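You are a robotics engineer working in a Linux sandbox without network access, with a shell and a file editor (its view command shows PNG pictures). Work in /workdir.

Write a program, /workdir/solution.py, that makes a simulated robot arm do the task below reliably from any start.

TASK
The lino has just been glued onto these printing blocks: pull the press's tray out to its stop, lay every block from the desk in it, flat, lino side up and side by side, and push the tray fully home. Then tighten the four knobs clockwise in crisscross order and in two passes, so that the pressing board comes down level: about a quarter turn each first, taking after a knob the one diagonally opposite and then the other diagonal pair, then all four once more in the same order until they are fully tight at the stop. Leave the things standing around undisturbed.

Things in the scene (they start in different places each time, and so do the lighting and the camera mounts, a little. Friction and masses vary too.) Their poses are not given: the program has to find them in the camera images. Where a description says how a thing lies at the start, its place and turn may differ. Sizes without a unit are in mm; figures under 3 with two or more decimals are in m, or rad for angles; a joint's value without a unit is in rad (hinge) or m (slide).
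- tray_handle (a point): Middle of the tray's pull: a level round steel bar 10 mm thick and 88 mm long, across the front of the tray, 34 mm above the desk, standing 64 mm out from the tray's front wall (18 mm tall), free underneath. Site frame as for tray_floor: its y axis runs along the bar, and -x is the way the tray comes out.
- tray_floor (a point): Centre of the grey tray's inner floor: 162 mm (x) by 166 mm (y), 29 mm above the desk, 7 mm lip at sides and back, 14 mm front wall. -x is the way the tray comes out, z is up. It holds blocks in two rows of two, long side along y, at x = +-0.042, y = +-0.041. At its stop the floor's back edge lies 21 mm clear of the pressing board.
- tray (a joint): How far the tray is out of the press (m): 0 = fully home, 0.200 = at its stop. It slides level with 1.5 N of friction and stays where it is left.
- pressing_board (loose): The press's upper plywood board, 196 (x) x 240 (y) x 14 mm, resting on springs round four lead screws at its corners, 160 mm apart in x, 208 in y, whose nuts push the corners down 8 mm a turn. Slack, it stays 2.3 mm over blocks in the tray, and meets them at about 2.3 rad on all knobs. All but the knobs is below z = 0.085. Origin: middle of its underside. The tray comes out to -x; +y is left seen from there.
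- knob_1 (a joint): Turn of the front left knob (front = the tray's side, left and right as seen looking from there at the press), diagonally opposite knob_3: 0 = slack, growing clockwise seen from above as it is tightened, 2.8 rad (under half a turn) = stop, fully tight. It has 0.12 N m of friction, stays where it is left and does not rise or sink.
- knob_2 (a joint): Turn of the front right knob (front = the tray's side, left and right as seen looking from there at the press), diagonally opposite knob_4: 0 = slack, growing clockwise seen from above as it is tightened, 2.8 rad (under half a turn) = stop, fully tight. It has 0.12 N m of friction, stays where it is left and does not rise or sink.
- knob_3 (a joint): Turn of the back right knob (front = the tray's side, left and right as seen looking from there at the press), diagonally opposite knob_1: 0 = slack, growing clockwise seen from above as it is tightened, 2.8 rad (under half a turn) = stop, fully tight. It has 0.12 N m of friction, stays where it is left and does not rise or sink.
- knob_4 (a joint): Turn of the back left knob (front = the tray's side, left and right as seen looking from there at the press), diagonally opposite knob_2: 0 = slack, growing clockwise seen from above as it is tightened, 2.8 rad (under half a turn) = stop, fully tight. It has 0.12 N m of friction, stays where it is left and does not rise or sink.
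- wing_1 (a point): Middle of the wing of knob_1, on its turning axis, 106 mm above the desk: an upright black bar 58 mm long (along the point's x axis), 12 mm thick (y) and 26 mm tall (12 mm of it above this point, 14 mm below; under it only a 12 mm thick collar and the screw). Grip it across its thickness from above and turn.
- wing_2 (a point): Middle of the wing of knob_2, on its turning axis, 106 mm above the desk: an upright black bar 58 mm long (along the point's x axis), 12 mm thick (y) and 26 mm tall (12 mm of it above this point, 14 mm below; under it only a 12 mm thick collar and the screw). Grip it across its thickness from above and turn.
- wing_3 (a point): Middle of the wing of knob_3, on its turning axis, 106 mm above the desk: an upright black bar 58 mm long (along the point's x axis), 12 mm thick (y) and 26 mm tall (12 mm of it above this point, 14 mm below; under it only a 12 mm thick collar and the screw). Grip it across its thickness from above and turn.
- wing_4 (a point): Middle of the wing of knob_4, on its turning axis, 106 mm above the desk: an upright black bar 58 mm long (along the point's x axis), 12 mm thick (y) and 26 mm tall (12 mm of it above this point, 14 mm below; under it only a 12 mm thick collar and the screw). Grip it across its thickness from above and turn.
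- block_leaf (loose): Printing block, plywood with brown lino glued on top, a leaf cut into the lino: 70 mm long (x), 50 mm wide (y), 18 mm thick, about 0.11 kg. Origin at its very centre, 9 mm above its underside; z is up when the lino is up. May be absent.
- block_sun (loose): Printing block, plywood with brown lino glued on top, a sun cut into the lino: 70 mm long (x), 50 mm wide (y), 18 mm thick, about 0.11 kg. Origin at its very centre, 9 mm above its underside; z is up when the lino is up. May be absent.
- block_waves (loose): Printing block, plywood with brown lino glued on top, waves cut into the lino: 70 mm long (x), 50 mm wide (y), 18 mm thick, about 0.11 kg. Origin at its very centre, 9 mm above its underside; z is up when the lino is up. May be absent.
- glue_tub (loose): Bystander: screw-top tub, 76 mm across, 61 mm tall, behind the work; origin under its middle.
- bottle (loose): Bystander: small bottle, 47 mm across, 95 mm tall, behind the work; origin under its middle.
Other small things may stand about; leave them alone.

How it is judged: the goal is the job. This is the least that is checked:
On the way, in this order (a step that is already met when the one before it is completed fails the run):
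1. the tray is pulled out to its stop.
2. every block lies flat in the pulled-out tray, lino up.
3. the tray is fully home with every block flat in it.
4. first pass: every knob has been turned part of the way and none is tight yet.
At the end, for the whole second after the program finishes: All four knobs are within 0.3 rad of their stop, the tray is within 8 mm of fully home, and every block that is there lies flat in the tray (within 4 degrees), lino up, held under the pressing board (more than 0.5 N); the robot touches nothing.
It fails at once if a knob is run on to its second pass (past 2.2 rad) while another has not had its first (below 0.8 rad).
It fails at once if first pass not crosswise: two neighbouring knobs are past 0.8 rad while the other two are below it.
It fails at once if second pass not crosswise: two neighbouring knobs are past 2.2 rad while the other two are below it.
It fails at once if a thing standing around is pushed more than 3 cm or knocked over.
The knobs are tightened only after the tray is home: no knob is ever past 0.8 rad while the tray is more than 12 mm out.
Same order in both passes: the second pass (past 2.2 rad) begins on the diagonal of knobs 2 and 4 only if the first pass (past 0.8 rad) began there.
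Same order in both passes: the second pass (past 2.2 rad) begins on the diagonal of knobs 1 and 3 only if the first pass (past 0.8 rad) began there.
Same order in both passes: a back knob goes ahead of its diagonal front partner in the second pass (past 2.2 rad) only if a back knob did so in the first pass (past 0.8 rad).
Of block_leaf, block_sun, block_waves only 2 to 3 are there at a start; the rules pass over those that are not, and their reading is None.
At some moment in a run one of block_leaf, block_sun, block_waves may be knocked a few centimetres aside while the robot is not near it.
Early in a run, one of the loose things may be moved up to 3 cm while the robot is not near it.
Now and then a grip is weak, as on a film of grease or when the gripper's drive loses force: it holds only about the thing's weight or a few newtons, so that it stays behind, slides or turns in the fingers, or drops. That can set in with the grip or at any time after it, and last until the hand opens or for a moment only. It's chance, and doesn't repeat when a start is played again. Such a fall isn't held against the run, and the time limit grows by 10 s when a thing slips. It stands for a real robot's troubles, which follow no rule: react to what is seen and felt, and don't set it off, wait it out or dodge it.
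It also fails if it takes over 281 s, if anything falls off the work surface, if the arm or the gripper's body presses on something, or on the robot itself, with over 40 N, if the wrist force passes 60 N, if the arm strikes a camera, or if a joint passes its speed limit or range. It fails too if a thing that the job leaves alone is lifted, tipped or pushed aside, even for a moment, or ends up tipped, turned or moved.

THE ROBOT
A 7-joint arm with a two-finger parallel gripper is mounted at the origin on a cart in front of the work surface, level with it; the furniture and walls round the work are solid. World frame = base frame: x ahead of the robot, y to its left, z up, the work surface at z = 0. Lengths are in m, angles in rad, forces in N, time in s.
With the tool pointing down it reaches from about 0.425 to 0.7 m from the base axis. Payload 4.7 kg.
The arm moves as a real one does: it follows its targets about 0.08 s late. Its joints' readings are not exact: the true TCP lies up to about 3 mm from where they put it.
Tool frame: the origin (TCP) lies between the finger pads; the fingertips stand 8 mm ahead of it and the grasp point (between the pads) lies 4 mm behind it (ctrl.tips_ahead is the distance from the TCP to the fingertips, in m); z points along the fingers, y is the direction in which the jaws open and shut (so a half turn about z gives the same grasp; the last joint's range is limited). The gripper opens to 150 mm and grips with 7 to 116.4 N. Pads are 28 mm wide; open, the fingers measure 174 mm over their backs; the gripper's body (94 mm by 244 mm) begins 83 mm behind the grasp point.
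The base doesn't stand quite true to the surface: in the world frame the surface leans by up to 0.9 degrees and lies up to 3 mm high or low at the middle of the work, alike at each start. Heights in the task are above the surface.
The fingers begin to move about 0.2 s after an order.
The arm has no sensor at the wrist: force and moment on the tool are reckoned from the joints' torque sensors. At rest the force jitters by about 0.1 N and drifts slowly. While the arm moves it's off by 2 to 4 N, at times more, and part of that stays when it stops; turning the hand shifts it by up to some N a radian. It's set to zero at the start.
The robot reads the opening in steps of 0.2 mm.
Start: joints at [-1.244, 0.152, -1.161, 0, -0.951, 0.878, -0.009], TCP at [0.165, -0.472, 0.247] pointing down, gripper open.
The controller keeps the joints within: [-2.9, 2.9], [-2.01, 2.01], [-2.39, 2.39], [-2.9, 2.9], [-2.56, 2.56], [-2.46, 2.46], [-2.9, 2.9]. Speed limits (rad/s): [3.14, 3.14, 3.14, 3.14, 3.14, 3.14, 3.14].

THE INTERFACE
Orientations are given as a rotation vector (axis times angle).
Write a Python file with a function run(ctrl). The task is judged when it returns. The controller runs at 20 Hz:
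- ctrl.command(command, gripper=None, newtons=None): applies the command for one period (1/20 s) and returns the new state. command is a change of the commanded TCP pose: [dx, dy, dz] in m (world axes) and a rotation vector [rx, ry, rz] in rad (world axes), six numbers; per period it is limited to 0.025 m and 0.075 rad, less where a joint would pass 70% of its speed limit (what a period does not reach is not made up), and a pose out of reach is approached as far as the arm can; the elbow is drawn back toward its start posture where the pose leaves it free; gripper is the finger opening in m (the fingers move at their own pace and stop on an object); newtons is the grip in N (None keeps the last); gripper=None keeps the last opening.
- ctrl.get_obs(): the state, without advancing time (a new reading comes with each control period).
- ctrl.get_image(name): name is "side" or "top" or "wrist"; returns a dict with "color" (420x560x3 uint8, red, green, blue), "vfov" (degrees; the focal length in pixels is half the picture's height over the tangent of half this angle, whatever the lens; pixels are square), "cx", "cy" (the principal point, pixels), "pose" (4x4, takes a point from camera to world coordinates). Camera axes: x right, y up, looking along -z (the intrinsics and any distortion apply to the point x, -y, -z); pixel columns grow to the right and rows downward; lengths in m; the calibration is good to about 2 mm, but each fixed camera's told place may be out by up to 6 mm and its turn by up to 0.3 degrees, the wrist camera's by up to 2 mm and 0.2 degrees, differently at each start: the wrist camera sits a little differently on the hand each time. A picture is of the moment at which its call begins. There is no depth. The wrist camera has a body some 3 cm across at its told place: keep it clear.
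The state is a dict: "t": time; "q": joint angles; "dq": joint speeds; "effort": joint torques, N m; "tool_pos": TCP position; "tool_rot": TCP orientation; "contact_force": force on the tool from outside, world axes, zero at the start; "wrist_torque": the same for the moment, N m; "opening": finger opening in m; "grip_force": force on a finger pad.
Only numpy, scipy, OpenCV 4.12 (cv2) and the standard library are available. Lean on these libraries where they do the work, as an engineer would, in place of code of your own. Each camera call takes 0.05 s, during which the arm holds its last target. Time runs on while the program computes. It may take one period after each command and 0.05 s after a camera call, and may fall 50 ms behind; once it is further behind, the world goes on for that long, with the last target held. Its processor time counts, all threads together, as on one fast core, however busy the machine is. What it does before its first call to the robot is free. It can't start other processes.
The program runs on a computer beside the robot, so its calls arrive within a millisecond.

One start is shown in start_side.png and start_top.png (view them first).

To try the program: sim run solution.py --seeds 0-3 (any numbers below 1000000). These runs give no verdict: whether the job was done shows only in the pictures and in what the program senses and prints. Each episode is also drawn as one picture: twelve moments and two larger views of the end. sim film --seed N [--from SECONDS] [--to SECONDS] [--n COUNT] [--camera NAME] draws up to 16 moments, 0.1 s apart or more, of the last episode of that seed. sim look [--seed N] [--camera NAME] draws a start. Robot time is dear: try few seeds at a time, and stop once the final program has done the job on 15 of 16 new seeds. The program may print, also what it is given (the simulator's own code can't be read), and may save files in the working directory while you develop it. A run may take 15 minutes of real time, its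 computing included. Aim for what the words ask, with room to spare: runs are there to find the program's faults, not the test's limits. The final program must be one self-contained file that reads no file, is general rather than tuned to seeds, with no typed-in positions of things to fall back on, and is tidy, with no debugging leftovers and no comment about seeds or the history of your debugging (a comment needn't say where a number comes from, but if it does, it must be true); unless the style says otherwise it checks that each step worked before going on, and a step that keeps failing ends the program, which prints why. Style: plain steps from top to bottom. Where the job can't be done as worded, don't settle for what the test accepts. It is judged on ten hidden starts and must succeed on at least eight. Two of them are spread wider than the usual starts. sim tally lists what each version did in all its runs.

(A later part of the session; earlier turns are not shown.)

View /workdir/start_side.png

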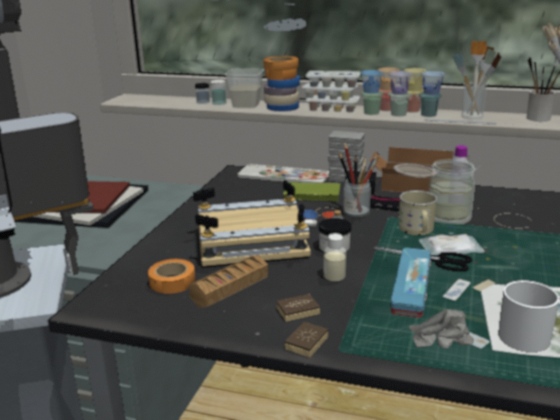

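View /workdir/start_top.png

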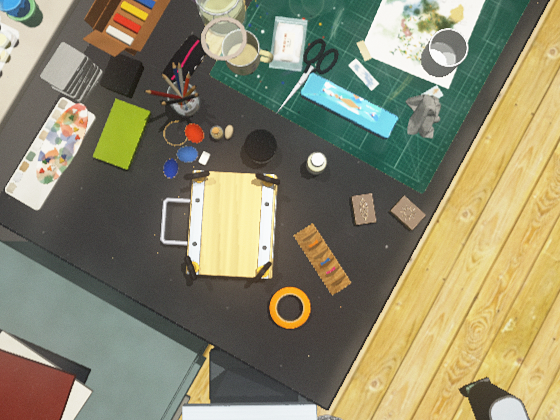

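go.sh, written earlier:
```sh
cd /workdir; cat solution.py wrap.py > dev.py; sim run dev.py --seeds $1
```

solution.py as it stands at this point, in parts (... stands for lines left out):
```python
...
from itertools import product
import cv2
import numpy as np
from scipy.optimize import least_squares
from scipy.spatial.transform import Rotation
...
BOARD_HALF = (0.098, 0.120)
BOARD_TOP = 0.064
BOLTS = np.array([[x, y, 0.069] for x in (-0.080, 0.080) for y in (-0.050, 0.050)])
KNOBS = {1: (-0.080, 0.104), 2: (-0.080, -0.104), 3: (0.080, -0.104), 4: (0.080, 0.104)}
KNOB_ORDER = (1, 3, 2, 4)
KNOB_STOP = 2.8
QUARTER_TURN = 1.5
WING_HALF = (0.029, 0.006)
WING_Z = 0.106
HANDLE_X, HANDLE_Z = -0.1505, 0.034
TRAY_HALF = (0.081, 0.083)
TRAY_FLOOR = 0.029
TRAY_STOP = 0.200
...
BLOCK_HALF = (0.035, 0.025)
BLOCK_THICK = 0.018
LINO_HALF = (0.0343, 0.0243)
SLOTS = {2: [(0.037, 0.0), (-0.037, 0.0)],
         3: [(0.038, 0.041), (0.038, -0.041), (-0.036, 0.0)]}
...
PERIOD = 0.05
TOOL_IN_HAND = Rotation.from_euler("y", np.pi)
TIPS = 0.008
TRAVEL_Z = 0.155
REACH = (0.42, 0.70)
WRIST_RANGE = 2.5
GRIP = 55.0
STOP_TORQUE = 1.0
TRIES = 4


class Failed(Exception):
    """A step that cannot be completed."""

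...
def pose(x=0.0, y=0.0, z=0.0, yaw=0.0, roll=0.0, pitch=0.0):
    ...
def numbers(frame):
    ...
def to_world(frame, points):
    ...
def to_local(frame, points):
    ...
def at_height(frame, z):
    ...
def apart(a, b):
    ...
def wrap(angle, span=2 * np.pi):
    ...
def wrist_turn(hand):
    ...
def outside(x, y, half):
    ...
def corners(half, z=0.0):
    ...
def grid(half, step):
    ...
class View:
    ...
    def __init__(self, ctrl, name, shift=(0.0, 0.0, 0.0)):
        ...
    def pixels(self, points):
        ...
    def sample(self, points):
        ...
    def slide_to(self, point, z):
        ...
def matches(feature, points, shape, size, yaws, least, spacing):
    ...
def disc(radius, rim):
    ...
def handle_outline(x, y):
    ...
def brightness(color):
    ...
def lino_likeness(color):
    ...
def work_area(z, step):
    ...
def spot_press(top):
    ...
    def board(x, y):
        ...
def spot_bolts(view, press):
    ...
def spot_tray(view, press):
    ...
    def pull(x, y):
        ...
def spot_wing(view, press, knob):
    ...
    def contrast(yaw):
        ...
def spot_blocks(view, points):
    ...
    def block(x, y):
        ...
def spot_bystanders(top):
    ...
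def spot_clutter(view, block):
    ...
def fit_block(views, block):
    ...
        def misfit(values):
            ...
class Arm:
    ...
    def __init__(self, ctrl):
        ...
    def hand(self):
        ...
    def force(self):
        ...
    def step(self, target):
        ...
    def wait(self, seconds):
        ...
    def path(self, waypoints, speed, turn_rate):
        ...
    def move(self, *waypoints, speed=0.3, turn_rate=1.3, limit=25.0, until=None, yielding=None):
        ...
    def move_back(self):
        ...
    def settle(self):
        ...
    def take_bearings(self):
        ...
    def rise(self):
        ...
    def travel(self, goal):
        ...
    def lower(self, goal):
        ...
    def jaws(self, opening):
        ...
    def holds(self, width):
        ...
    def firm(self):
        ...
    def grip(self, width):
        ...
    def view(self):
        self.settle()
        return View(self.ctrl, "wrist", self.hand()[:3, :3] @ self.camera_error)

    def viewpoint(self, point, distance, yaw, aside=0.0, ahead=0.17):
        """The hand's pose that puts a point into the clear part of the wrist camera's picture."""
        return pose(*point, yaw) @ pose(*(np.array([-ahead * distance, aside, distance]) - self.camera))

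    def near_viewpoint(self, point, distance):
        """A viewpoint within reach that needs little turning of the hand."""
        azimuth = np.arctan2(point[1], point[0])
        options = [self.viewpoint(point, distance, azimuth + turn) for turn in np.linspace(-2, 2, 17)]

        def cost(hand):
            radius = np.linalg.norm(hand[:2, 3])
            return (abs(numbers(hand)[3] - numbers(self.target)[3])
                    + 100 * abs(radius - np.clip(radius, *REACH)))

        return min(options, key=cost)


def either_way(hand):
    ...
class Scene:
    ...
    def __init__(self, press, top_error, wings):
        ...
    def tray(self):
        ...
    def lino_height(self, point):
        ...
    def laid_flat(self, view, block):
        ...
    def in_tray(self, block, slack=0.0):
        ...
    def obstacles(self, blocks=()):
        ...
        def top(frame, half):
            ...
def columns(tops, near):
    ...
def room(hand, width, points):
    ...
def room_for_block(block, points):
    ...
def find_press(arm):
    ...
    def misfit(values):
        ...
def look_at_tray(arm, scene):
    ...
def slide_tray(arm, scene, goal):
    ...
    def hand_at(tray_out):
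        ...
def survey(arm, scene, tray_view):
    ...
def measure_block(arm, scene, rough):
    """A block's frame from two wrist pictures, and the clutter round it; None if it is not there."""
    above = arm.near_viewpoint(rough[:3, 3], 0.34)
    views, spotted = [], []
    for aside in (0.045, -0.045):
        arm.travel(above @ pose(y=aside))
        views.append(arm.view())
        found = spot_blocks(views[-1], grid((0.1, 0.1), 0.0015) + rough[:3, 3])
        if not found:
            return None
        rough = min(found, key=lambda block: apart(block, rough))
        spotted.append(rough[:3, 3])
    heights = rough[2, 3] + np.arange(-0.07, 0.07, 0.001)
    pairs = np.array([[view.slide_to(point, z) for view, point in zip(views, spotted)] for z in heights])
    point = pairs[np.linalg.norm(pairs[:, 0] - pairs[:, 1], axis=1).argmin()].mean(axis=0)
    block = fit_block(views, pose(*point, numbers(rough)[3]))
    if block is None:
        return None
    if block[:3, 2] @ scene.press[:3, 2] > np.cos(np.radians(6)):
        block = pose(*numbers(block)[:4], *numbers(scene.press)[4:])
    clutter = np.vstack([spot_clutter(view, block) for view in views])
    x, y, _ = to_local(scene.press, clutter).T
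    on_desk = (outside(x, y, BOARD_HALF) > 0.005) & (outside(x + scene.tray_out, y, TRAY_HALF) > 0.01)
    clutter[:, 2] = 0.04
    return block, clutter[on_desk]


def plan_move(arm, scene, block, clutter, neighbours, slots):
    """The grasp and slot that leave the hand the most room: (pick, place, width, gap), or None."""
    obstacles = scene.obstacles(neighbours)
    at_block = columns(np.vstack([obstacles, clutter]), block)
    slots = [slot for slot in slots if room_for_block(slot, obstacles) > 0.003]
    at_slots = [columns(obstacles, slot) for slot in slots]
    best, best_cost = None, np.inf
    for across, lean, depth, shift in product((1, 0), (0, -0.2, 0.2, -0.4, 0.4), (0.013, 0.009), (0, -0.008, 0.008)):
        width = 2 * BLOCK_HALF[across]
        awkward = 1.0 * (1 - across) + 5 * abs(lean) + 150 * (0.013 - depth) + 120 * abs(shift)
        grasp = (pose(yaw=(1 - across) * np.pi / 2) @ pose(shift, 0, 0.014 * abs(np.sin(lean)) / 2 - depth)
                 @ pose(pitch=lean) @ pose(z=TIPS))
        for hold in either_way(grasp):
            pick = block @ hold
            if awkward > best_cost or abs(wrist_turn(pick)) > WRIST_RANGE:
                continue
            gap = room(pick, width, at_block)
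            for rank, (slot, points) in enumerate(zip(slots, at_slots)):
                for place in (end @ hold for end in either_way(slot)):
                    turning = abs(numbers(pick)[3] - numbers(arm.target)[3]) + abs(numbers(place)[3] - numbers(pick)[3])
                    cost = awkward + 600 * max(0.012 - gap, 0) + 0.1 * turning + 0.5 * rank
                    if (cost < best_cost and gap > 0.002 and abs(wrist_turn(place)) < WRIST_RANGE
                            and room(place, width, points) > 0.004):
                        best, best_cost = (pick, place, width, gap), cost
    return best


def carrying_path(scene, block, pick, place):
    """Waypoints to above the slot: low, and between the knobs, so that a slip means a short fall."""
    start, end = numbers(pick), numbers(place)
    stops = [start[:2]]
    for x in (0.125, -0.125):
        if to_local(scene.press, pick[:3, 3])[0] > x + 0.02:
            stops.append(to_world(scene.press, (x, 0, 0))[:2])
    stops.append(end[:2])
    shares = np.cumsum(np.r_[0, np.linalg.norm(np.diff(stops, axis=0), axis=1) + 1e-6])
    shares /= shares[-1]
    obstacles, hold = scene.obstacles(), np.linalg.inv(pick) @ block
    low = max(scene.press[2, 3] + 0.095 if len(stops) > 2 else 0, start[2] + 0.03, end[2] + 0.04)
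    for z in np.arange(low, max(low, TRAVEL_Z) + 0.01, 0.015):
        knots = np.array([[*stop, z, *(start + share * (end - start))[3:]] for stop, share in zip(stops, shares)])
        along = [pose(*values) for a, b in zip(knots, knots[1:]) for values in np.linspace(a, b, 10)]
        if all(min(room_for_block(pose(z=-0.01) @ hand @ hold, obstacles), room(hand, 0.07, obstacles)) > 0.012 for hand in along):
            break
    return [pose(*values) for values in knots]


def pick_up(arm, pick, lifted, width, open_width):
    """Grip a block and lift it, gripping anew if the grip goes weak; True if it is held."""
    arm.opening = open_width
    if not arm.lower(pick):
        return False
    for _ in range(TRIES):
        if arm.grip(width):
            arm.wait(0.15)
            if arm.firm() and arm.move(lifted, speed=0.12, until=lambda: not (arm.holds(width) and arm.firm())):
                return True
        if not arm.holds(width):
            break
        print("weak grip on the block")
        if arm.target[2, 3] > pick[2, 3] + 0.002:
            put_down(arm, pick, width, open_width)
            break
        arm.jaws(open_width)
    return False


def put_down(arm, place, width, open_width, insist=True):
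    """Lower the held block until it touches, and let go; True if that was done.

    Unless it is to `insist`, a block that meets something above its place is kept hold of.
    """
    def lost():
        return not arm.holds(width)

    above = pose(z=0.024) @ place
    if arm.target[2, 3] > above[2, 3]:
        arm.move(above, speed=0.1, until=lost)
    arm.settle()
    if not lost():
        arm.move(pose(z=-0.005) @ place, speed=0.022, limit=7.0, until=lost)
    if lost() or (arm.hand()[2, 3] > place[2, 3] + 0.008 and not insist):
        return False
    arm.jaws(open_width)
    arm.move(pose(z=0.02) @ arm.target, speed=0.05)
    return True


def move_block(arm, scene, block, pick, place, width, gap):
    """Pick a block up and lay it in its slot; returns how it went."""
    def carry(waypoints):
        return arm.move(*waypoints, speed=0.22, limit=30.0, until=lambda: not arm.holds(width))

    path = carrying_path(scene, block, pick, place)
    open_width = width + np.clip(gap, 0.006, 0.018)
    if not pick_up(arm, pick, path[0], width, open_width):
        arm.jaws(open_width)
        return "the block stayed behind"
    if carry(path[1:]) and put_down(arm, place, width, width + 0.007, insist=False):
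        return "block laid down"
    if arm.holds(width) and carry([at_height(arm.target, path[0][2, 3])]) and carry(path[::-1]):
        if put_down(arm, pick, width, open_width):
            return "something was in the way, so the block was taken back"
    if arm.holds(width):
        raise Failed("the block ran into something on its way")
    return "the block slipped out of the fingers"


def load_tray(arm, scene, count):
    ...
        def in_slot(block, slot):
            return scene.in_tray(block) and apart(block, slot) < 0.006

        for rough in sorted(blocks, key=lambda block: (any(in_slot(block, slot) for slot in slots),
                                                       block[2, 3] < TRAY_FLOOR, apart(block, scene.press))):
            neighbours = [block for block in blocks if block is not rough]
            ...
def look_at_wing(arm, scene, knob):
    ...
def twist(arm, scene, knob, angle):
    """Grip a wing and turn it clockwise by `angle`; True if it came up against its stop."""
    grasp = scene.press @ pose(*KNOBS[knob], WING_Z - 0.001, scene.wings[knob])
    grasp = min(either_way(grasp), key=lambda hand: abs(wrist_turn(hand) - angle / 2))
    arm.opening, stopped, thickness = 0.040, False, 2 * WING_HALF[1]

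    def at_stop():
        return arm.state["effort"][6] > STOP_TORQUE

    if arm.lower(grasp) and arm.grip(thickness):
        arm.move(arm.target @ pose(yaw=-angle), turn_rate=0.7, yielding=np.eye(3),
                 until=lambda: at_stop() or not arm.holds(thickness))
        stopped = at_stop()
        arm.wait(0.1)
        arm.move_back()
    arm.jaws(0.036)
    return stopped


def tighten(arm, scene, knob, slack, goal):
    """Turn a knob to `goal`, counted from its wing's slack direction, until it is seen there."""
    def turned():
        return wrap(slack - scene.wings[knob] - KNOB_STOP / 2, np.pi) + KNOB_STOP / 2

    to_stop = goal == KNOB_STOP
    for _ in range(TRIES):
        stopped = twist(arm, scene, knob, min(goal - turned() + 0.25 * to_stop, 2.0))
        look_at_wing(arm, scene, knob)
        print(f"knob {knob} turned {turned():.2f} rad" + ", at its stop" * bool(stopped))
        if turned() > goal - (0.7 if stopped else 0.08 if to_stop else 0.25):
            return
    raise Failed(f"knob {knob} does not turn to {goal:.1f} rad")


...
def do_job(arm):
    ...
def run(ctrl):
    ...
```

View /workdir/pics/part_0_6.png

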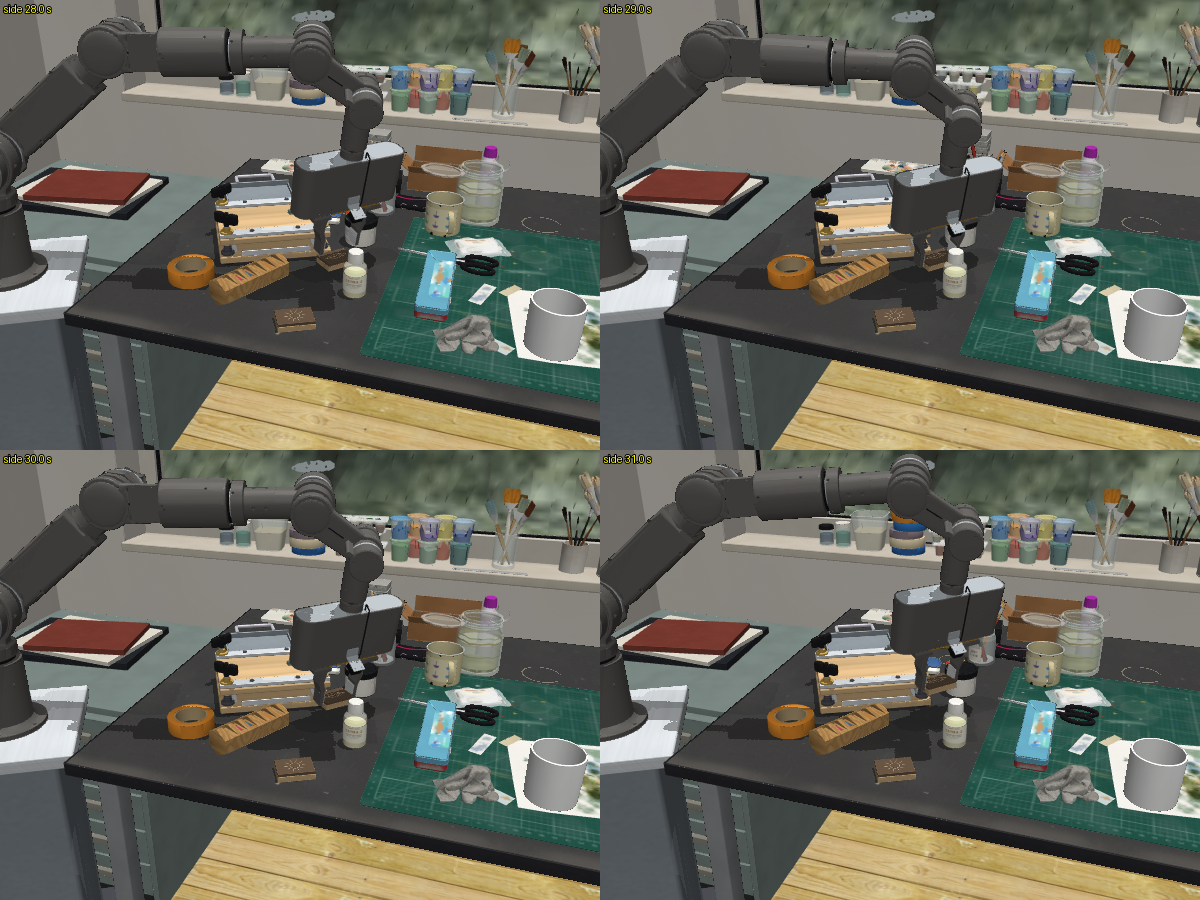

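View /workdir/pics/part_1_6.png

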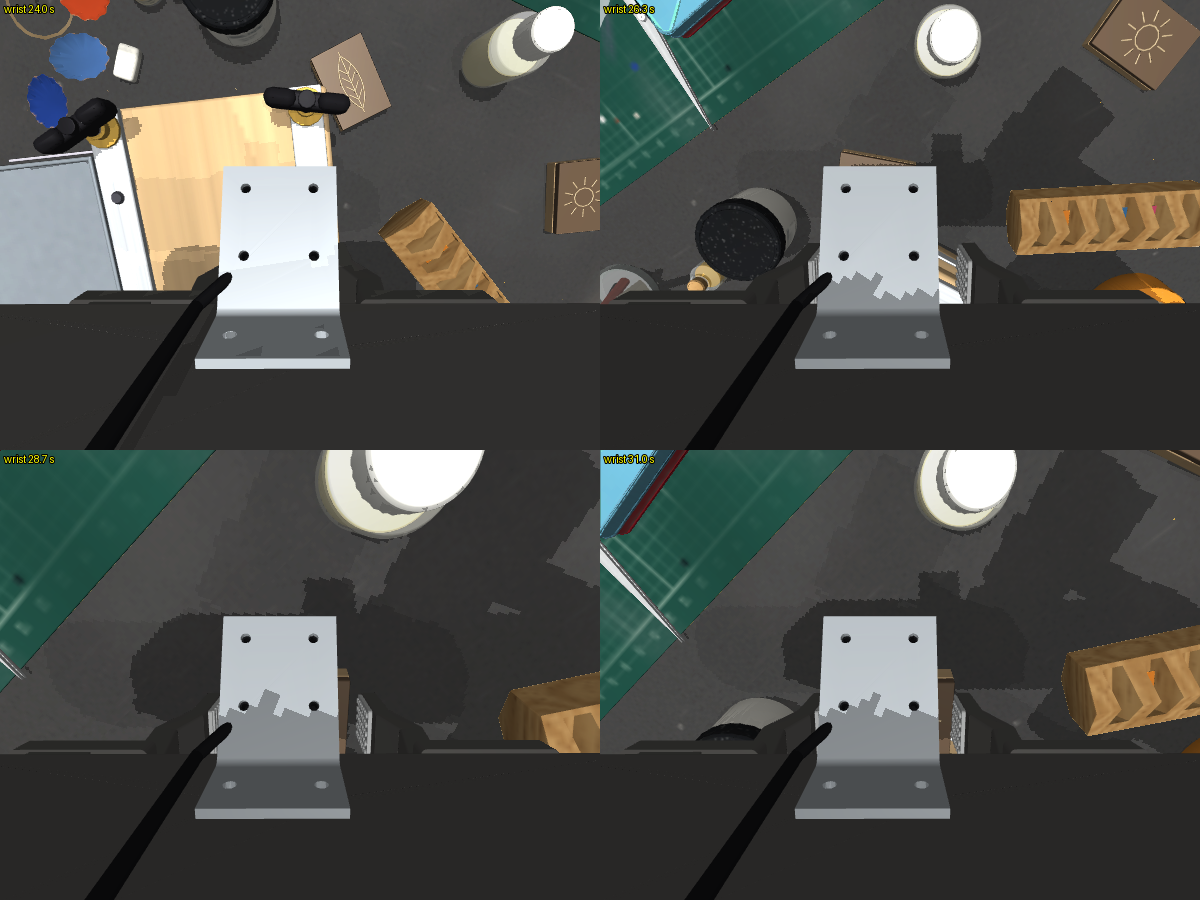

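```bash
cd /workdir; python3 - <<'E'
exec(open('ed.py').read())
rep('''    def near_viewpoint(self, point, distance):
        """A viewpoint within reach that needs little turning of the hand."""
''','''    def near_viewpoint(self, point, distance, yaw=None):
        """A viewpoint within reach, turned as near as may be to `yaw` or to how the hand is now."""
        yaw = numbers(self.target)[3] if yaw is None else yaw
''')
rep('''            return (abs(numbers(hand)[3] - numbers(self.target)[3])
                    + 100 * abs(radius - np.clip(radius, *REACH)))''','''            return abs(numbers(hand)[3] - yaw) + 100 * abs(radius - np.clip(radius, *REACH))''')
rep('''    above = arm.near_viewpoint(rough[:3, 3], 0.34)
''','''    x, y, z = to_local(scene.press, rough[:3, 3])
    dx, dy, _ = scene.press[:3, 3] - rough[:3, 3]
    by_press = z < TRAY_FLOOR and outside(x, y, BOARD_HALF) < 0.06      # then look toward it, not over it
    above = arm.near_viewpoint(rough[:3, 3], 0.34, np.arctan2(dy, dx) if by_press else None)
''')
rep('''def plan_move(arm, scene, block, clutter, neighbours, slots):
    """The grasp and slot that leave the hand the most room: (pick, place, width, gap), or None."""
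    obstacles = scene.obstacles(neighbours)
    at_block = columns(np.vstack([obstacles, clutter]), block)
''','''def plan_move(arm, block, obstacles, slots):
    """The grasp and slot that leave the hand the most room: (pick, place, width, gap), or None."""
    at_block = columns(obstacles, block)
''')
between("def carrying_path(","    stops = [start[:2]]",'''def lifting_path(block, pick, width, obstacles):
    """Waypoints to just off the ground, from where the block can go straight up: it may lie under a wing."""
    points = columns(obstacles, block)
    raised = pose(z=0.012)

    def cost(shift):
        start, end = (min(room(frame @ pick, width, points), room_for_block(frame @ block, points), 0.012)
                      for frame in (pose(*shift / 2) @ raised, pose(*shift) @ raised))
        return 0.1 * np.linalg.norm(shift) - end - 0.3 * start

    shifts = [np.zeros(2)] + [reach * np.array([np.cos(way), np.sin(way)])
                              for reach in (0.008, 0.016, 0.028) for way in np.arange(12) * np.pi / 6]
    shift = min(shifts, key=cost)
    return [pose(*shift) @ raised @ pick] if shift.any() else []


def carrying_path(scene, hold, pick, place):
    """Waypoints to above the slot: low, and between the knobs, so that a slip means a short fall."""
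    start, end = numbers(pick), numbers(place)
''')
rep("obstacles, hold = scene.obstacles(), np.linalg.inv(pick) @ block","obstacles = scene.obstacles()")
between("def pick_up(","def put_down(",'''def pick_up(arm, pick, lift, width, open_width):
    """Grip a block and lift it through waypoints, gripping anew if the grip is weak; True if it is held."""
    def loose():
        return not (arm.holds(width) and arm.firm())

    arm.opening = open_width
    if not arm.lower(pick):
        return False
    for _ in range(TRIES):
        arm.grip(width)
        arm.wait(0.15)
        if not (loose() and arm.holds(width)):
            break
        print("weak grip on the block")
        arm.jaws(open_width)
    if loose():
        return False
    if all(arm.move(point, speed=0.12 if point is lift[-1] else 0.04, until=loose) for point in lift):
        return True
    if arm.holds(width):
        put_down(arm, at_height(arm.target, pick[2, 3]), width, open_width)
    return False


''')
rep("def move_block(arm, scene, block, pick,","def move_block(arm, scene, block, obstacles, pick,")
rep('''    path = carrying_path(scene, block, pick, place)
''','''    aside = lifting_path(block, pick, width, obstacles)
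    clear = at_height(aside[-1], pick[2, 3]) if aside else pick
    path = carrying_path(scene, np.linalg.inv(pick) @ block, clear, place)
''')
rep("pick_up(arm, pick, path[0], width","pick_up(arm, pick, aside + path[:1], width")
rep("if put_down(arm, pick, width, open_width):","if put_down(arm, clear, width, open_width):")
between("            neighbours = [block for","        else:\n            if sum(",'''            obstacles = scene.obstacles([block for block in blocks if block is not rough])
            free = [slot for slot in slots if not in_slot(rough, slot)]
            if scene.in_tray(rough) and not plan_move(arm, rough, obstacles, free):
                continue
            block, clutter = measure_block(arm, scene, rough)
            if block is None or (len(loaded) == len(blocks) and scene.in_tray(block)):
                continue        # with one missing, only a block that may be lying on it is worth moving
            obstacles = np.vstack([obstacles, clutter])
            plan = plan_move(arm, block, obstacles, free)
            if plan:
                print(move_block(arm, scene, block, obstacles, *plan))
                break
''')
rep("        if not found:\n            return None\n        rough","        if not found:\n            return None, None\n        rough")
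rep("    if block is None:\n        return None\n","    if block is None:\n        return None, None\n")
between("    arm.opening, stopped, thickness","    arm.jaws(0.036)",'''    arm.opening, thickness, torques = 0.040, 2 * WING_HALF[1], []

    def at_stop():
        """The last joint's torque drifts with its angle; the stop shows as a sudden rise."""
        return len(torques) > 5 and torques[-1] - np.median(torques[-14:-3]) > STOP_TORQUE

    def ended():
        torques.append(arm.state["effort"][6])
        return at_stop() or not arm.holds(thickness)

    if arm.lower(grasp) and arm.grip(thickness):
        torques += [arm.state["effort"][6]] * 5
        arm.move(arm.target @ pose(yaw=-angle), turn_rate=0.7, yielding=np.eye(3), until=ended)
        arm.wait(0.1)
        arm.move_back()
''')
rep("    return stopped\n","    return at_stop()\n")
rep("STOP_TORQUE = 1.0","STOP_TORQUE = 0.9")
between("    to_stop = goal == KNOB_STOP","    raise Failed(f\"knob",'''    to_stop, stopped_at = goal == KNOB_STOP, -1.0
    for _ in range(TRIES):
        stopped = twist(arm, scene, knob, min(goal - turned() + 0.25 * to_stop, 2.0))
        look_at_wing(arm, scene, knob)
        print(f"knob {knob} turned {turned():.2f} rad" + (", stop felt" if stopped else ""))
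        if not to_stop and turned() > goal - 0.25:
            return
        # A knob may start a little way in, so its stop can come early; a very early one is felt for twice.
        if to_stop and stopped and (turned() > goal - 0.25 or abs(turned() - stopped_at) < 0.08 < turned() - 2):
            return
        stopped_at = turned() if stopped else -1.0
''')
rep("(turned() > goal - 0.25 or abs(turned() - stopped_at) < 0.08 < turned() - 2)","turned() > 2.1 and (turned() > goal - 0.35 or turned() < stopped_at + 0.08)")
save()
w=open('wrap.py').read()
import re
w=re.sub(r"    trace\('plan_move'.*\n","    trace('plan_move', lambda r, arm, b, *a: (numbers(np.linalg.inv(b) @ r[0]).round(3), r[1][:2, 3].round(3), r[2], round(float(r[3]), 4)))\n    trace('lifting_path', lambda r, b, p, *a: [(x - p)[:3, 3].round(3) for x in r])\n",w)
open('wrap.py','w').write(w)
E
cat > t6.py <<'E'
import pickle,glob,numpy as np
# torque rise statistic while a wing is held
for run in sorted(glob.glob('d/run_*'))[1:]:
    L=pickle.load(open(run,'rb'));seg=[];out=[]
    for c,g,o in L['steps']:
        if g==0 and .0112<o['opening']<.016 and o['tool_pos'][2]>.09: seg.append(o['effort'][6])
        elif len(seg)>12:
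            r=np.array([seg[i]-np.median(seg[max(0,i-13):i-2]) for i in range(5,len(seg))]);k=np.argmax(r>.9) if r.max()>.9 else len(r)+2
            out.append(f"{r[:max(k-2,1)].max():.2f}/{r.max():.2f}");seg=[]
        else: seg=[]
    print(run,out)
E
python3 t6.py; time sh go.sh 6,20,12,35 2>&1 | cut -c1-190
```

```text
d/run_25179_5633.pkl ['0.44/0.44', '0.35/0.35', '0.22/0.22', '0.52/0.52', '0.48/1.92', '0.22/1.70', '0.22/1.87', '0.44/1.52']
d/run_25746_5565.pkl []
d/run_25785_5805.pkl ['0.19/0.19', '0.27/0.27', '0.24/0.24', '0.32/0.32', '0.23/2.20', '0.20/1.82', '0.27/1.91', '0.53/1.97']
d/run_25843_5756.pkl ['0.46/0.46', '0.41/0.41', '0.70/0.70', '0.50/0.50', '0.61/1.62', '0.72/1.71', '0.34/2.27', '0.63/2.07']
d/run_25866_5504.pkl ['0.46/0.46', '0.27/0.27', '0.17/0.17', '0.17/0.17', '0.58/1.89', '0.18/1.88', '0.16/1.76', '0.31/1.88']
d/run_26270_5575.pkl ['0.37/0.37', '0.61/0.61']
d/run_26351_5661.pkl []
d/run_26402_5517.pkl ['0.49/0.49', '0.52/0.52', '0.22/0.22', '0.29/0.29', '0.13/1.59', '0.28/1.71', '0.18/1.56', '0.51/1.95']
d/run_26414_5565.pkl ['0.59/0.59', '0.54/0.54', '0.17/0.17', '0.39/0.39', '0.25/2.02', '0.20/1.88', '0.21/1.86', '0.30/2.16']
seed 6: ran (158.27 s, 1.52 s of it while the program computed)
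  peaks (forces smoothed over 0.04 s; joint_speed as a share of its limit): {'wrist_N': 19.57, 'joint_speed': 0.58}
  printed:
    [   9.3]     find_press (array([ 0.5662,  0.0309,  0.0002, -1.602 , -0.0022,  0.0073]), array([0.0011, 0.0009, 0.    ]), array([-0.0033,  0.0071,  0.0002]), np.float64(0.0140000000000000
    [  20.7] tray 200 mm out
    [  21.4]     survey ([[0.5361, -0.0034, -0.011, 1.602], [0.3221, 0.1251, -0.011, 1.9511]], 0.2)
    [  21.4] 0 of 2 blocks in the tray
    [  25.6]     measure_block (array([ 0.6895, -0.0982,  0.0175,  0.3219, -0.0022,  0.0073]), 'dz', np.float64(-0.0), 0)
    [  25.6]     plan_move (array([ 0.   , -0.002, -0.004, -1.571,  0.2  ,  0.   ]), array([0.572, 0.196]), 0.07, 0.0036)
    [  25.6]     lifting_path [array([ 0.024, -0.014,  0.012])]
    [  40.6] block laid down
    [  43.6]     survey ([[0.0368, -0.0036, 0.018, -1.5802], [0.5361, -0.0034, -0.011, -1.6269]], 0.2)
    [  43.6] 1 of 2 blocks in the tray
    [  47.4]     measure_block (array([ 0.5543, -0.3075,  0.0189, -0.0388, -0.0022,  0.0073]), 'dz', np.float64(-0.0002), 0)
    [  47.4]     plan_move (array([ 0.   ,  0.   , -0.005, -0.   ,  0.   ,  0.   ]), array([0.574, 0.268]), 0.05, 0.0446)
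    [  47.4]     lifting_path []
    [  51.3] weak grip on the block
    [  60.2] block laid down
    [  62.9]     survey ([[-0.0369, -0.0011, 0.018, -1.5832], [0.037, -0.0029, 0.018, -1.5817]], 0.2)
    [  62.9] 2 of 2 blocks in the tray
    [  74.5] tray 2 mm out
    [  85.8] knob 1 turned 1.49 rad
    [  96.8] knob 3 turned 1.47 rad
    [ 107.9] knob 2 turned 1.49 rad
    [ 119.5] knob 4 turned 1.49 rad
    [ 127.8] knob 1 turned 2.78 rad, stop felt
    [ 137.0] knob 3 turned 2.49 rad, stop felt
    [ 147.5] knob 2 turned 2.78 rad, stop felt
    [ 156.9] knob 4 turned 2.83 rad, stop felt
    [ 156.9] done
    d/run_26816_5661.pkl
seed 20: ran (169.99 s, 2.04 s of it while the program computed)
  peaks (forces smoothed over 0.04 s; joint_speed as a share of its limit): {'wrist_N': 21.86, 'joint_speed': 0.59}
  printed:
    [   9.2]     find_press (array([ 0.5576,  0.0358, -0.0005, -1.563 , -0.0055,  0.0006]), array([0.0012, 0.0003, 0.    ]), array([-0.0004,  0.0122, -0.0005]), np.float64(0.0139999999999999
    [  20.9] tray 199 mm out
    [  21.6]     survey ([[0.4929, 0.09, -0.011, 2.5229], [0.4969, -0.0399, -0.011, 2.6974], [0.6122, 0.0266, -0.011, -2.2768]], 0.199)
    [  21.6] 0 of 3 blocks in the tray
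    [  25.3]     measure_block (array([ 0.5209, -0.2658,  0.0189,  1.1391, -0.0055,  0.0006]), 'dz', np.float64(-0.0002), 782)
    [  25.3]     plan_move (array([ 0.   , -0.   , -0.005, -0.   ,  0.   ,  0.   ]), array([0.597, 0.197]), 0.05, 0.0199)
    [  25.3]     lifting_path []
    [  37.1] block laid down
    [  39.6]     survey ([[0.0382, 0.0396, 0.018, 1.5639], [0.4929, 0.09, -0.011, 2.5229], [0.6122, 0.0266, -0.011, -2.2768]], 0.199)
    [  39.6] 1 of 3 blocks in the tray
    [  43.5]     measure_block (array([ 0.6503, -0.2613,  0.0185,  0.9364, -0.0055,  0.0006]), 'dz', np.float64(-0.0005), 0)
    [  43.5]     plan_move (array([-0.   ,  0.   , -0.005, -0.   , -0.   ,  0.   ]), array([0.515, 0.197]), 0.05, 0.05)
    [  43.5]     lifting_path []
    [  54.8] block laid down
    [  57.1]     survey ([[0.0388, -0.0427, 0.018, 1.5698], [0.0383, 0.0393, 0.018, 1.5733], [0.6122, 0.0266, -0.011, -2.2768]], 0.199)
    [  57.1] 2 of 3 blocks in the tray
    [  61.2]     measure_block (array([ 0.5881, -0.3799,  0.0191,  2.4239, -0.0055,  0.0006]), 'dz', np.float64(-0.0006), 0)
    [  61.2]     plan_move (array([ 0.   , -0.   , -0.005,  3.142, -0.   ,  0.   ]), array([0.556, 0.271]), 0.05, 0.05)
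    [  61.2]     lifting_path []
    [  73.3] block laid down
    [  75.7]     survey ([[-0.0356, -0.0014, 0.018, 1.5941], [0.0386, -0.0429, 0.018, 1.5669], [0.0381, 0.0396, 0.018, 1.5807]], 0.199)
    [  75.7] 3 of 3 blocks in the tray
    [  87.3] tray 0 mm out
    [  98.6] knob 1 turned 1.47 rad
    [ 109.6] knob 3 turned 1.49 rad
    [ 120.7] knob 2 turned 1.49 rad
    [ 132.7] knob 4 turned 1.47 rad
    [ 140.8] knob 1 turned 2.64 rad, stop felt
    [ 150.6] knob 3 turned 2.70 rad, stop felt
    [ 159.0] knob 2 turned 2.54 rad, stop felt
    [ 168.6] knob 4 turned 2.67 rad, stop felt
    [ 168.6] done
    d/run_26834_5575.pkl
seed 12: ran (222.47 s, 5.53 s of it while the program computed)
  peaks (forces smoothed over 0.04 s; joint_speed as a share of its limit): {'wrist_N': 20.27, 'joint_speed': 0.57}
  printed:
    [   9.5]     find_press (array([ 0.5561,  0.0548, -0.    , -1.6517, -0.0036,  0.006 ]), array([0.0004, 0.0003, 0.    ]), array([-0.0035, -0.0009, -0.    ]), np.float64(0.0189999999999999
    [  20.8] tray 200 mm out
    [  21.5]     survey ([[0.5669, 0.0811, -0.011, 3.0479], [0.4717, 0.1436, -0.011, 1.9135], [0.3737, 0.1458, -0.011, -2.5371]], 0.2)
    [  21.5] 0 of 3 blocks in the tray
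    [  24.9]     measure_block (array([ 0.6897, -0.1297,  0.018 ,  2.0707, -0.0036,  0.006 ]), 'dz', np.float64(0.0002), 756)
    [  24.9]     plan_move True
    [  27.2]     measure_block (array([ 0.6799, -0.2282,  0.0179,  0.2794, -0.0036,  0.006 ]), 'dz', np.float64(-0.0004), 886)
    [  27.2]     plan_move (array([-0.   ,  0.   , -0.005,  0.   , -0.   ,  0.   ]), array([0.61 , 0.213]), 0.05, 0.0153)
    [  27.2]     lifting_path []
    [  38.5] block laid down
    [  41.0]     survey ([[0.0385, 0.0397, 0.018, -1.5759], [0.5669, 0.0811, -0.011, 3.0479], [0.3737, 0.1458, -0.011, -2.5371]], 0.2)
    [  41.0] 1 of 3 blocks in the tray
    [  44.3]     measure_block (array([ 0.6897, -0.1297,  0.0182,  2.0713, -0.0036,  0.006 ]), 'dz', np.float64(0.0004), 75)
    [  44.3]     plan_move True
    [  46.5]     measure_block (array([ 0.6109, -0.3191,  0.0185,  1.418 , -0.0036,  0.006 ]), 'dz', np.float64(-0.0005), 0)
    [  46.5]     plan_move (array([ 0.   , -0.   , -0.005,  3.142, -0.   ,  0.   ]), array([0.529, 0.22 ]), 0.05, 0.05)
    [  46.5]     lifting_path []
    [  58.7] block laid down
    [  61.1]     survey ([[0.0389, 0.0396, 0.018, -1.5733], [0.0383, -0.042, 0.018, -1.5931], [0.3737, 0.1458, -0.011, -2.5371]], 0.2)
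    [  61.1] 2 of 3 blocks in the tray
    [  64.4]     measure_block (array([ 0.6897, -0.1296,  0.0182,  2.0704, -0.0036,  0.006 ]), 'dz', np.float64(0.0003), 79)
    [  64.4]     plan_move True
    [  64.4]     plan_move (array([ 0.   ,  0.   , -0.001,  3.142, -0.   ,  0.   ]), array([0.575, 0.29 ]), 0.05, 0.026)
    [  67.8]     measure_block (array([ 0.6098,  0.2132,  0.0465,  3.0594, -0.0036,  0.006 ]), 'dz', np.float64(0.0004), 0)
    [  67.8]     plan_move (array([ 0.   ,  0.   , -0.001,  3.142, -0.   ,  0.   ]), array([0.575, 0.29 ]), 0.05, 0.0269)
    [  67.8]     lifting_path []
    [  76.5] block laid down
    [  79.1]     survey ([[-0.0357, -0.0009, 0.018, -1.5615], [0.0385, -0.0416, 0.018, -1.5694], [0.3737, 0.1458, -0.011, -2.5371]], 0.2)
    [  79.1] 2 of 3 blocks in the tray
    [  82.5]     measure_block (array([ 0.6897, -0.1296,  0.0181,  2.0694, -0.0036,  0.006 ]), 'dz', np.float64(0.0003), 86)
    [  82.5]     plan_move True
    [  82.5]     plan_move (array([ 0.   ,  0.   , -0.001,  3.142, -0.   ,  0.   ]), array([0.61 , 0.213]), 0.05, 0.0118)
    [  86.0]     measure_block (array([ 0.5277,  0.2198,  0.047 ,  3.0529, -0.0036,  0.006 ]), 'dz', np.float64(0.0005), 0)
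    [  86.0]     plan_move (array([ 0.   ,  0.   , -0.001,  3.142, -0.   ,  0.   ]), array([0.61 , 0.213]), 0.05, 0.0115)
    [  86.0]     lifting_path []
    [  94.6] block laid down
    [  97.0]     survey ([[-0.0349, -0.0004, 0.018, -1.595], [0.0389, 0.0406, 0.018, -1.566], [0.3737, 0.1458, -0.011, -2.5371]], 0.2)
    [  97.0] 2 of 3 blocks in the tray
    [ 100.4]     measure_block (array([ 0.6897, -0.1296,  0.0183,  2.0695, -0.0036,  0.006 ]), 'dz', np.float64(0.0004), 76)
    [ 100.4]     plan_move True
    [ 100.4]     plan_move (array([-0.   ,  0.   , -0.001,  3.142, -0.   ,  0.   ]), array([0.529, 0.22 ]), 0.05, 0.011)
    [ 103.8]     measure_block (array([ 0.6104,  0.2127,  0.0466,  3.0587, -0.0036,  0.006 ]), 'dz', np.float64(0.0006), 0)
    [ 103.8]     plan_move (array([ 0.   ,  0.   , -0.001,  3.142, -0.   ,  0.   ]), array([0.529, 0.22 ]), 0.05, 0.0105)
    [ 103.8]     lifting_path []
    [ 112.3] block laid down
    [ 114.7]     survey ([[0.039, -0.0412, 0.018, -1.5778], [-0.0362, -0.0009, 0.018, -1.5794], [0.3737, 0.1458, -0.011, -2.5371]], 0.2)
    [ 114.7] 2 of 3 blocks in the tray
    [ 118.1]     measure_block (array([ 0.6897, -0.1297,  0.0182,  2.0696, -0.0036,  0.006 ]), 'dz', np.float64(0.0003), 88)
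    [ 118.1]     plan_move True
    [ 118.1]     plan_move (array([ 0.   ,  0.   , -0.001,  3.142, -0.   ,  0.   ]), array([0.61 , 0.213]), 0.05, 0.0135)
    [ 121.7]     measure_block (array([ 0.5288,  0.2194,  0.0468,  3.0596, -0.0036,  0.006 ]), 'dz', np.float64(0.0003), 0)
    [ 121.7]     plan_move (array([ 0.   ,  0.   , -0.001,  3.142, -0.   ,  0.   ]), array([0.61 , 0.213]), 0.05, 0.0128)
    [ 121.7]     lifting_path []
    [ 130.4] block laid down
    [ 132.9]     survey ([[-0.0341, -0.0011, 0.018, -1.5707], [0.0389, 0.0397, 0.018, -1.5751], [0.3737, 0.1458, -0.011, -2.5371]], 0.2)
    [ 132.9] 2 of 3 blocks in the tray
    [ 136.2]     measure_block (array([ 0.6897, -0.1296,  0.0183,  2.0698, -0.0036,  0.006 ]), 'dz', np.float64(0.0005), 88)
    [ 136.2]     plan_move True
    [ 136.2]     plan_move (array([ 0.   ,  0.   , -0.001,  3.142, -0.   ,  0.   ]), array([0.529, 0.22 ]), 0.05, 0.0109)
    [ 139.6]     measure_block (array([ 0.6104,  0.2127,  0.0464,  3.058 , -0.0036,  0.006 ]), 'dz', np.float64(0.0003), 0)
    [ 139.6]     plan_move (array([ 0.   ,  0.   , -0.001,  3.142, -0.   ,  0.   ]), array([0.529, 0.22 ]), 0.05, 0.0105)
    [ 139.6]     lifting_path []
    [ 148.1] block laid down
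    [ 150.6]     survey ([[0.0383, -0.0406, 0.018, -1.5735], [-0.0366, -0.0011, 0.018, -1.5756], [0.3737, 0.1458, -0.011, -2.5371]], 0.2)
    [ 150.6] 2 of 3 blocks in the tray
    [ 153.9]     measure_block (array([ 0.6897, -0.1296,  0.0181,  2.0697, -0.0036,  0.006 ]), 'dz', np.float64(0.0002), 82)
    [ 153.9]     plan_move True
    [ 153.9]     plan_move (array([-0.   ,  0.   , -0.001,  3.142, -0.   ,  0.   ]), array([0.61 , 0.213]), 0.05, 0.0131)
    [ 157.4]     measure_block (array([ 0.5287,  0.2195,  0.0471,  3.061 , -0.0036,  0.006 ]), 'dz', np.float64(0.0006), 0)
    [ 157.4]     plan_move (array([ 0.   ,  0.   , -0.001,  3.142, -0.   ,  0.   ]), array([0.61 , 0.213]), 0.05, 0.013)
    [ 157.4]     lifting_path []
    [ 166.2] block laid down
    [ 168.7]     survey ([[-0.0348, -0.0009, 0.018, -1.5854], [0.0389, 0.0397, 0.018, -1.5727], [0.3737, 0.1458, -0.011, -2.5371]], 0.2)
    [ 168.7] 2 of 3 blocks in the tray
    [ 172.1]     measure_block (array([ 0.6897, -0.1297,  0.0181,  2.0702, -0.0036,  0.006 ]), 'dz', np.float64(0.0003), 79)
    [ 172.1]     plan_move True
    [ 172.1]     plan_move (array([ 0.   ,  0.   , -0.001,  3.142, -0.   ,  0.   ]), array([0.529, 0.22 ]), 0.05, 0.0111)
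    [ 175.5]     measure_block (array([ 0.6103,  0.213 ,  0.0465,  3.0585, -0.0036,  0.006 ]), 'dz', np.float64(0.0005), 0)
    [ 175.5]     plan_move (array([ 0.   ,  0.   , -0.001,  3.142, -0.   ,  0.   ]), array([0.529, 0.22 ]), 0.05, 0.0105)
    [ 175.5]     lifting_path []
    [ 184.2] block laid down
    [ 186.6]     survey ([[-0.0358, -0.0009, 0.018, -1.5913], [0.0392, -0.0407, 0.018, -1.5723], [0.3737, 0.1458, -0.011, -2.5371]], 0.2)
    [ 186.6] 2 of 3 blocks in the tray
    [ 190.2]     measure_block (array([ 0.6897, -0.1296,  0.0181,  2.0692, -0.0036,  0.006 ]), 'dz', np.float64(0.0003), 87)
    [ 190.2]     plan_move True
    [ 190.2]     plan_move (array([-0.   , -0.   , -0.001,  3.142, -0.   ,  0.   ]), array([0.61 , 0.213]), 0.05, 0.0134)
    [ 193.6]     measure_block (array([ 0.5289,  0.2192,  0.0467,  3.0574, -0.0036,  0.006 ]), 'dz', np.float64(0.0002), 0)
    [ 193.6]     plan_move (array([ 0.   ,  0.   , -0.001,  3.142, -0.   ,  0.   ]), array([0.61 , 0.213]), 0.05, 0.0129)
    [ 193.6]     lifting_path []
    [ 202.2] block laid down
    [ 204.7]     survey ([[-0.0356, -0.001, 0.018, -1.5853], [0.0386, 0.0398, 0.018, -1.5641], [0.3737, 0.1458, -0.011, -2.5371]], 0.2)
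    [ 204.7] 2 of 3 blocks in the tray
    [ 208.1]     measure_block (array([ 0.6897, -0.1296,  0.0181,  2.07  , -0.0036,  0.006 ]), 'dz', np.float64(0.0003), 76)
    [ 208.1]     plan_move True
    [ 208.1]     plan_move (array([ 0.   , -0.   , -0.001,  3.142, -0.   ,  0.   ]), array([0.529, 0.22 ]), 0.05, 0.0118)
    [ 211.5]     measure_block (array([ 0.6101,  0.213 ,  0.0464,  3.058 , -0.0036,  0.006 ]), 'dz', np.float64(0.0004), 0)
    [ 211.5]     plan_move (array([ 0.   ,  0.   , -0.001,  3.142, -0.   ,  0.   ]), array([0.529, 0.22 ]), 0.05, 0.0113)
    [ 211.5]     lifting_path []
    [ 220.1] block laid down
    [ 220.1] stopped: not every block could be found lino up and laid in the tray
    d/run_26987_5561.pkl
seed 35: ran (182.72 s, 2.12 s of it while the program computed)
  peaks (forces smoothed over 0.04 s; joint_speed as a share of its limit): {'wrist_N': 21.0, 'joint_speed': 0.63}
  printed:
    [   9.5]     find_press (array([ 0.5594,  0.0355, -0.0025, -1.4587, -0.0019,  0.0037]), array([0.0018, 0.0005, 0.    ]), array([-0.0004, -0.0004, -0.0025]), np.float64(0.0170000000000000
    [  21.1] tray 200 mm out
    [  21.9]     survey ([[0.5908, -0.0232, -0.011, -2.5556], [0.3663, 0.1306, -0.011, 1.8077], [0.5139, -0.0347, -0.011, 1.4587], [0.2336, -0.048, 0.053, 1.9822], [0.1618, -0.088, 0.053, 1.
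    [  21.9] 0 of 3 blocks in the tray
    [  24.1]     measure_block 'NoneType' object is not subscriptable
    [  25.4]     measure_block 'NoneType' object is not subscriptable
    [  28.0]     measure_block (array([ 0.7076, -0.1146,  0.015 ,  0.362 , -0.0019,  0.0037]), 'dz', np.float64(-0.0002), 9)
    [  28.0]     plan_move (array([ 0.   , -0.006,  0.   , -1.571, -0.2  ,  0.   ]), array([0.583, 0.195]), 0.07, 0.0103)
    [  28.0]     lifting_path []
    [  41.5] block laid down
    [  44.3]     survey ([[0.0368, 0.0375, 0.018, 1.5873], [0.5898, -0.0232, -0.011, -2.5556], [0.5129, -0.0347, -0.011, 1.4587], [0.2323, -0.0504, 0.053, 1.9822]], 0.199)
    [  44.3] 1 of 3 blocks in the tray
    [  46.3]     measure_block 'NoneType' object is not subscriptable
    [  49.0]     measure_block (array([ 0.5618, -0.2777,  0.0164,  0.0072, -0.0019,  0.0037]), 'dz', np.float64(0.0004), 1140)
    [  49.0]     plan_move (array([ 0.   ,  0.   , -0.005,  1.571, -0.   ,  0.   ]), array([0.533, 0.269]), 0.07, 0.0126)
    [  49.0]     lifting_path [array([0.004, 0.007, 0.012])]
    [  60.9] block laid down
    [  63.7]     survey ([[-0.0349, -0.0036, 0.018, 1.5658], [0.0379, 0.0374, 0.018, 1.5725], [0.5908, -0.0232, -0.011, -2.5556], [0.2336, -0.048, 0.053, 1.9822], [0.1618, -0.088, 0.053, 1.5
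    [  63.7] 2 of 3 blocks in the tray
    [  65.7]     measure_block 'NoneType' object is not subscriptable
    [  67.1]     measure_block 'NoneType' object is not subscriptable
    [  70.3]     measure_block (array([ 0.5805, -0.3538,  0.0162,  2.3   , -0.0019,  0.0037]), 'dz', np.float64(0.0001), 0)
    [  70.3]     plan_move (array([ 0.   , -0.   , -0.005,  3.142, -0.   ,  0.   ]), array([0.501, 0.192]), 0.05, 0.05)
    [  70.3]     lifting_path []
    [  82.8] block laid down
    [  85.1]     survey ([[0.0375, 0.0374, 0.018, 1.558], [-0.0357, -0.0031, 0.018, 1.575], [0.0369, -0.042, 0.018, 1.5663], [0.2323, -0.0504, 0.053, 1.9822], [0.1608, -0.088, 0.053, 1.5459]
    [  85.1] 3 of 3 blocks in the tray
    [  87.5]     measure_block 'NoneType' object is not subscriptable
    [  88.8]     measure_block 'NoneType' object is not subscriptable
    [  88.8]     plan_move True
    [  88.8]     plan_move True
    [  88.8]     plan_move True
    [ 101.8] tray 2 mm out
    [ 112.8] knob 1 turned 1.47 rad
    [ 123.5] knob 3 turned 1.49 rad
    [ 134.7] knob 2 turned 1.52 rad
    [ 146.5] knob 4 turned 1.49 rad
    [ 154.2] knob 1 turned 2.49 rad, stop felt
    [ 163.9] knob 3 turned 2.75 rad, stop felt
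    [ 172.2] knob 2 turned 2.51 rad, stop felt
    [ 181.3] knob 4 turned 2.49 rad, stop felt
    [ 181.3] done
    d/run_26869_5593.pkl
seed 6 drawn, picture: /workdir/pics/film_16_6.png
seed 12 drawn, picture: /workdir/pics/film_16_12.png
seed 20 drawn, picture: /workdir/pics/film_16_20.png
seed 35 drawn, picture: /workdir/pics/film_16_35.png
4 run

real	8m10.633s
user	0m0.066s
sys	0m0.013s
```

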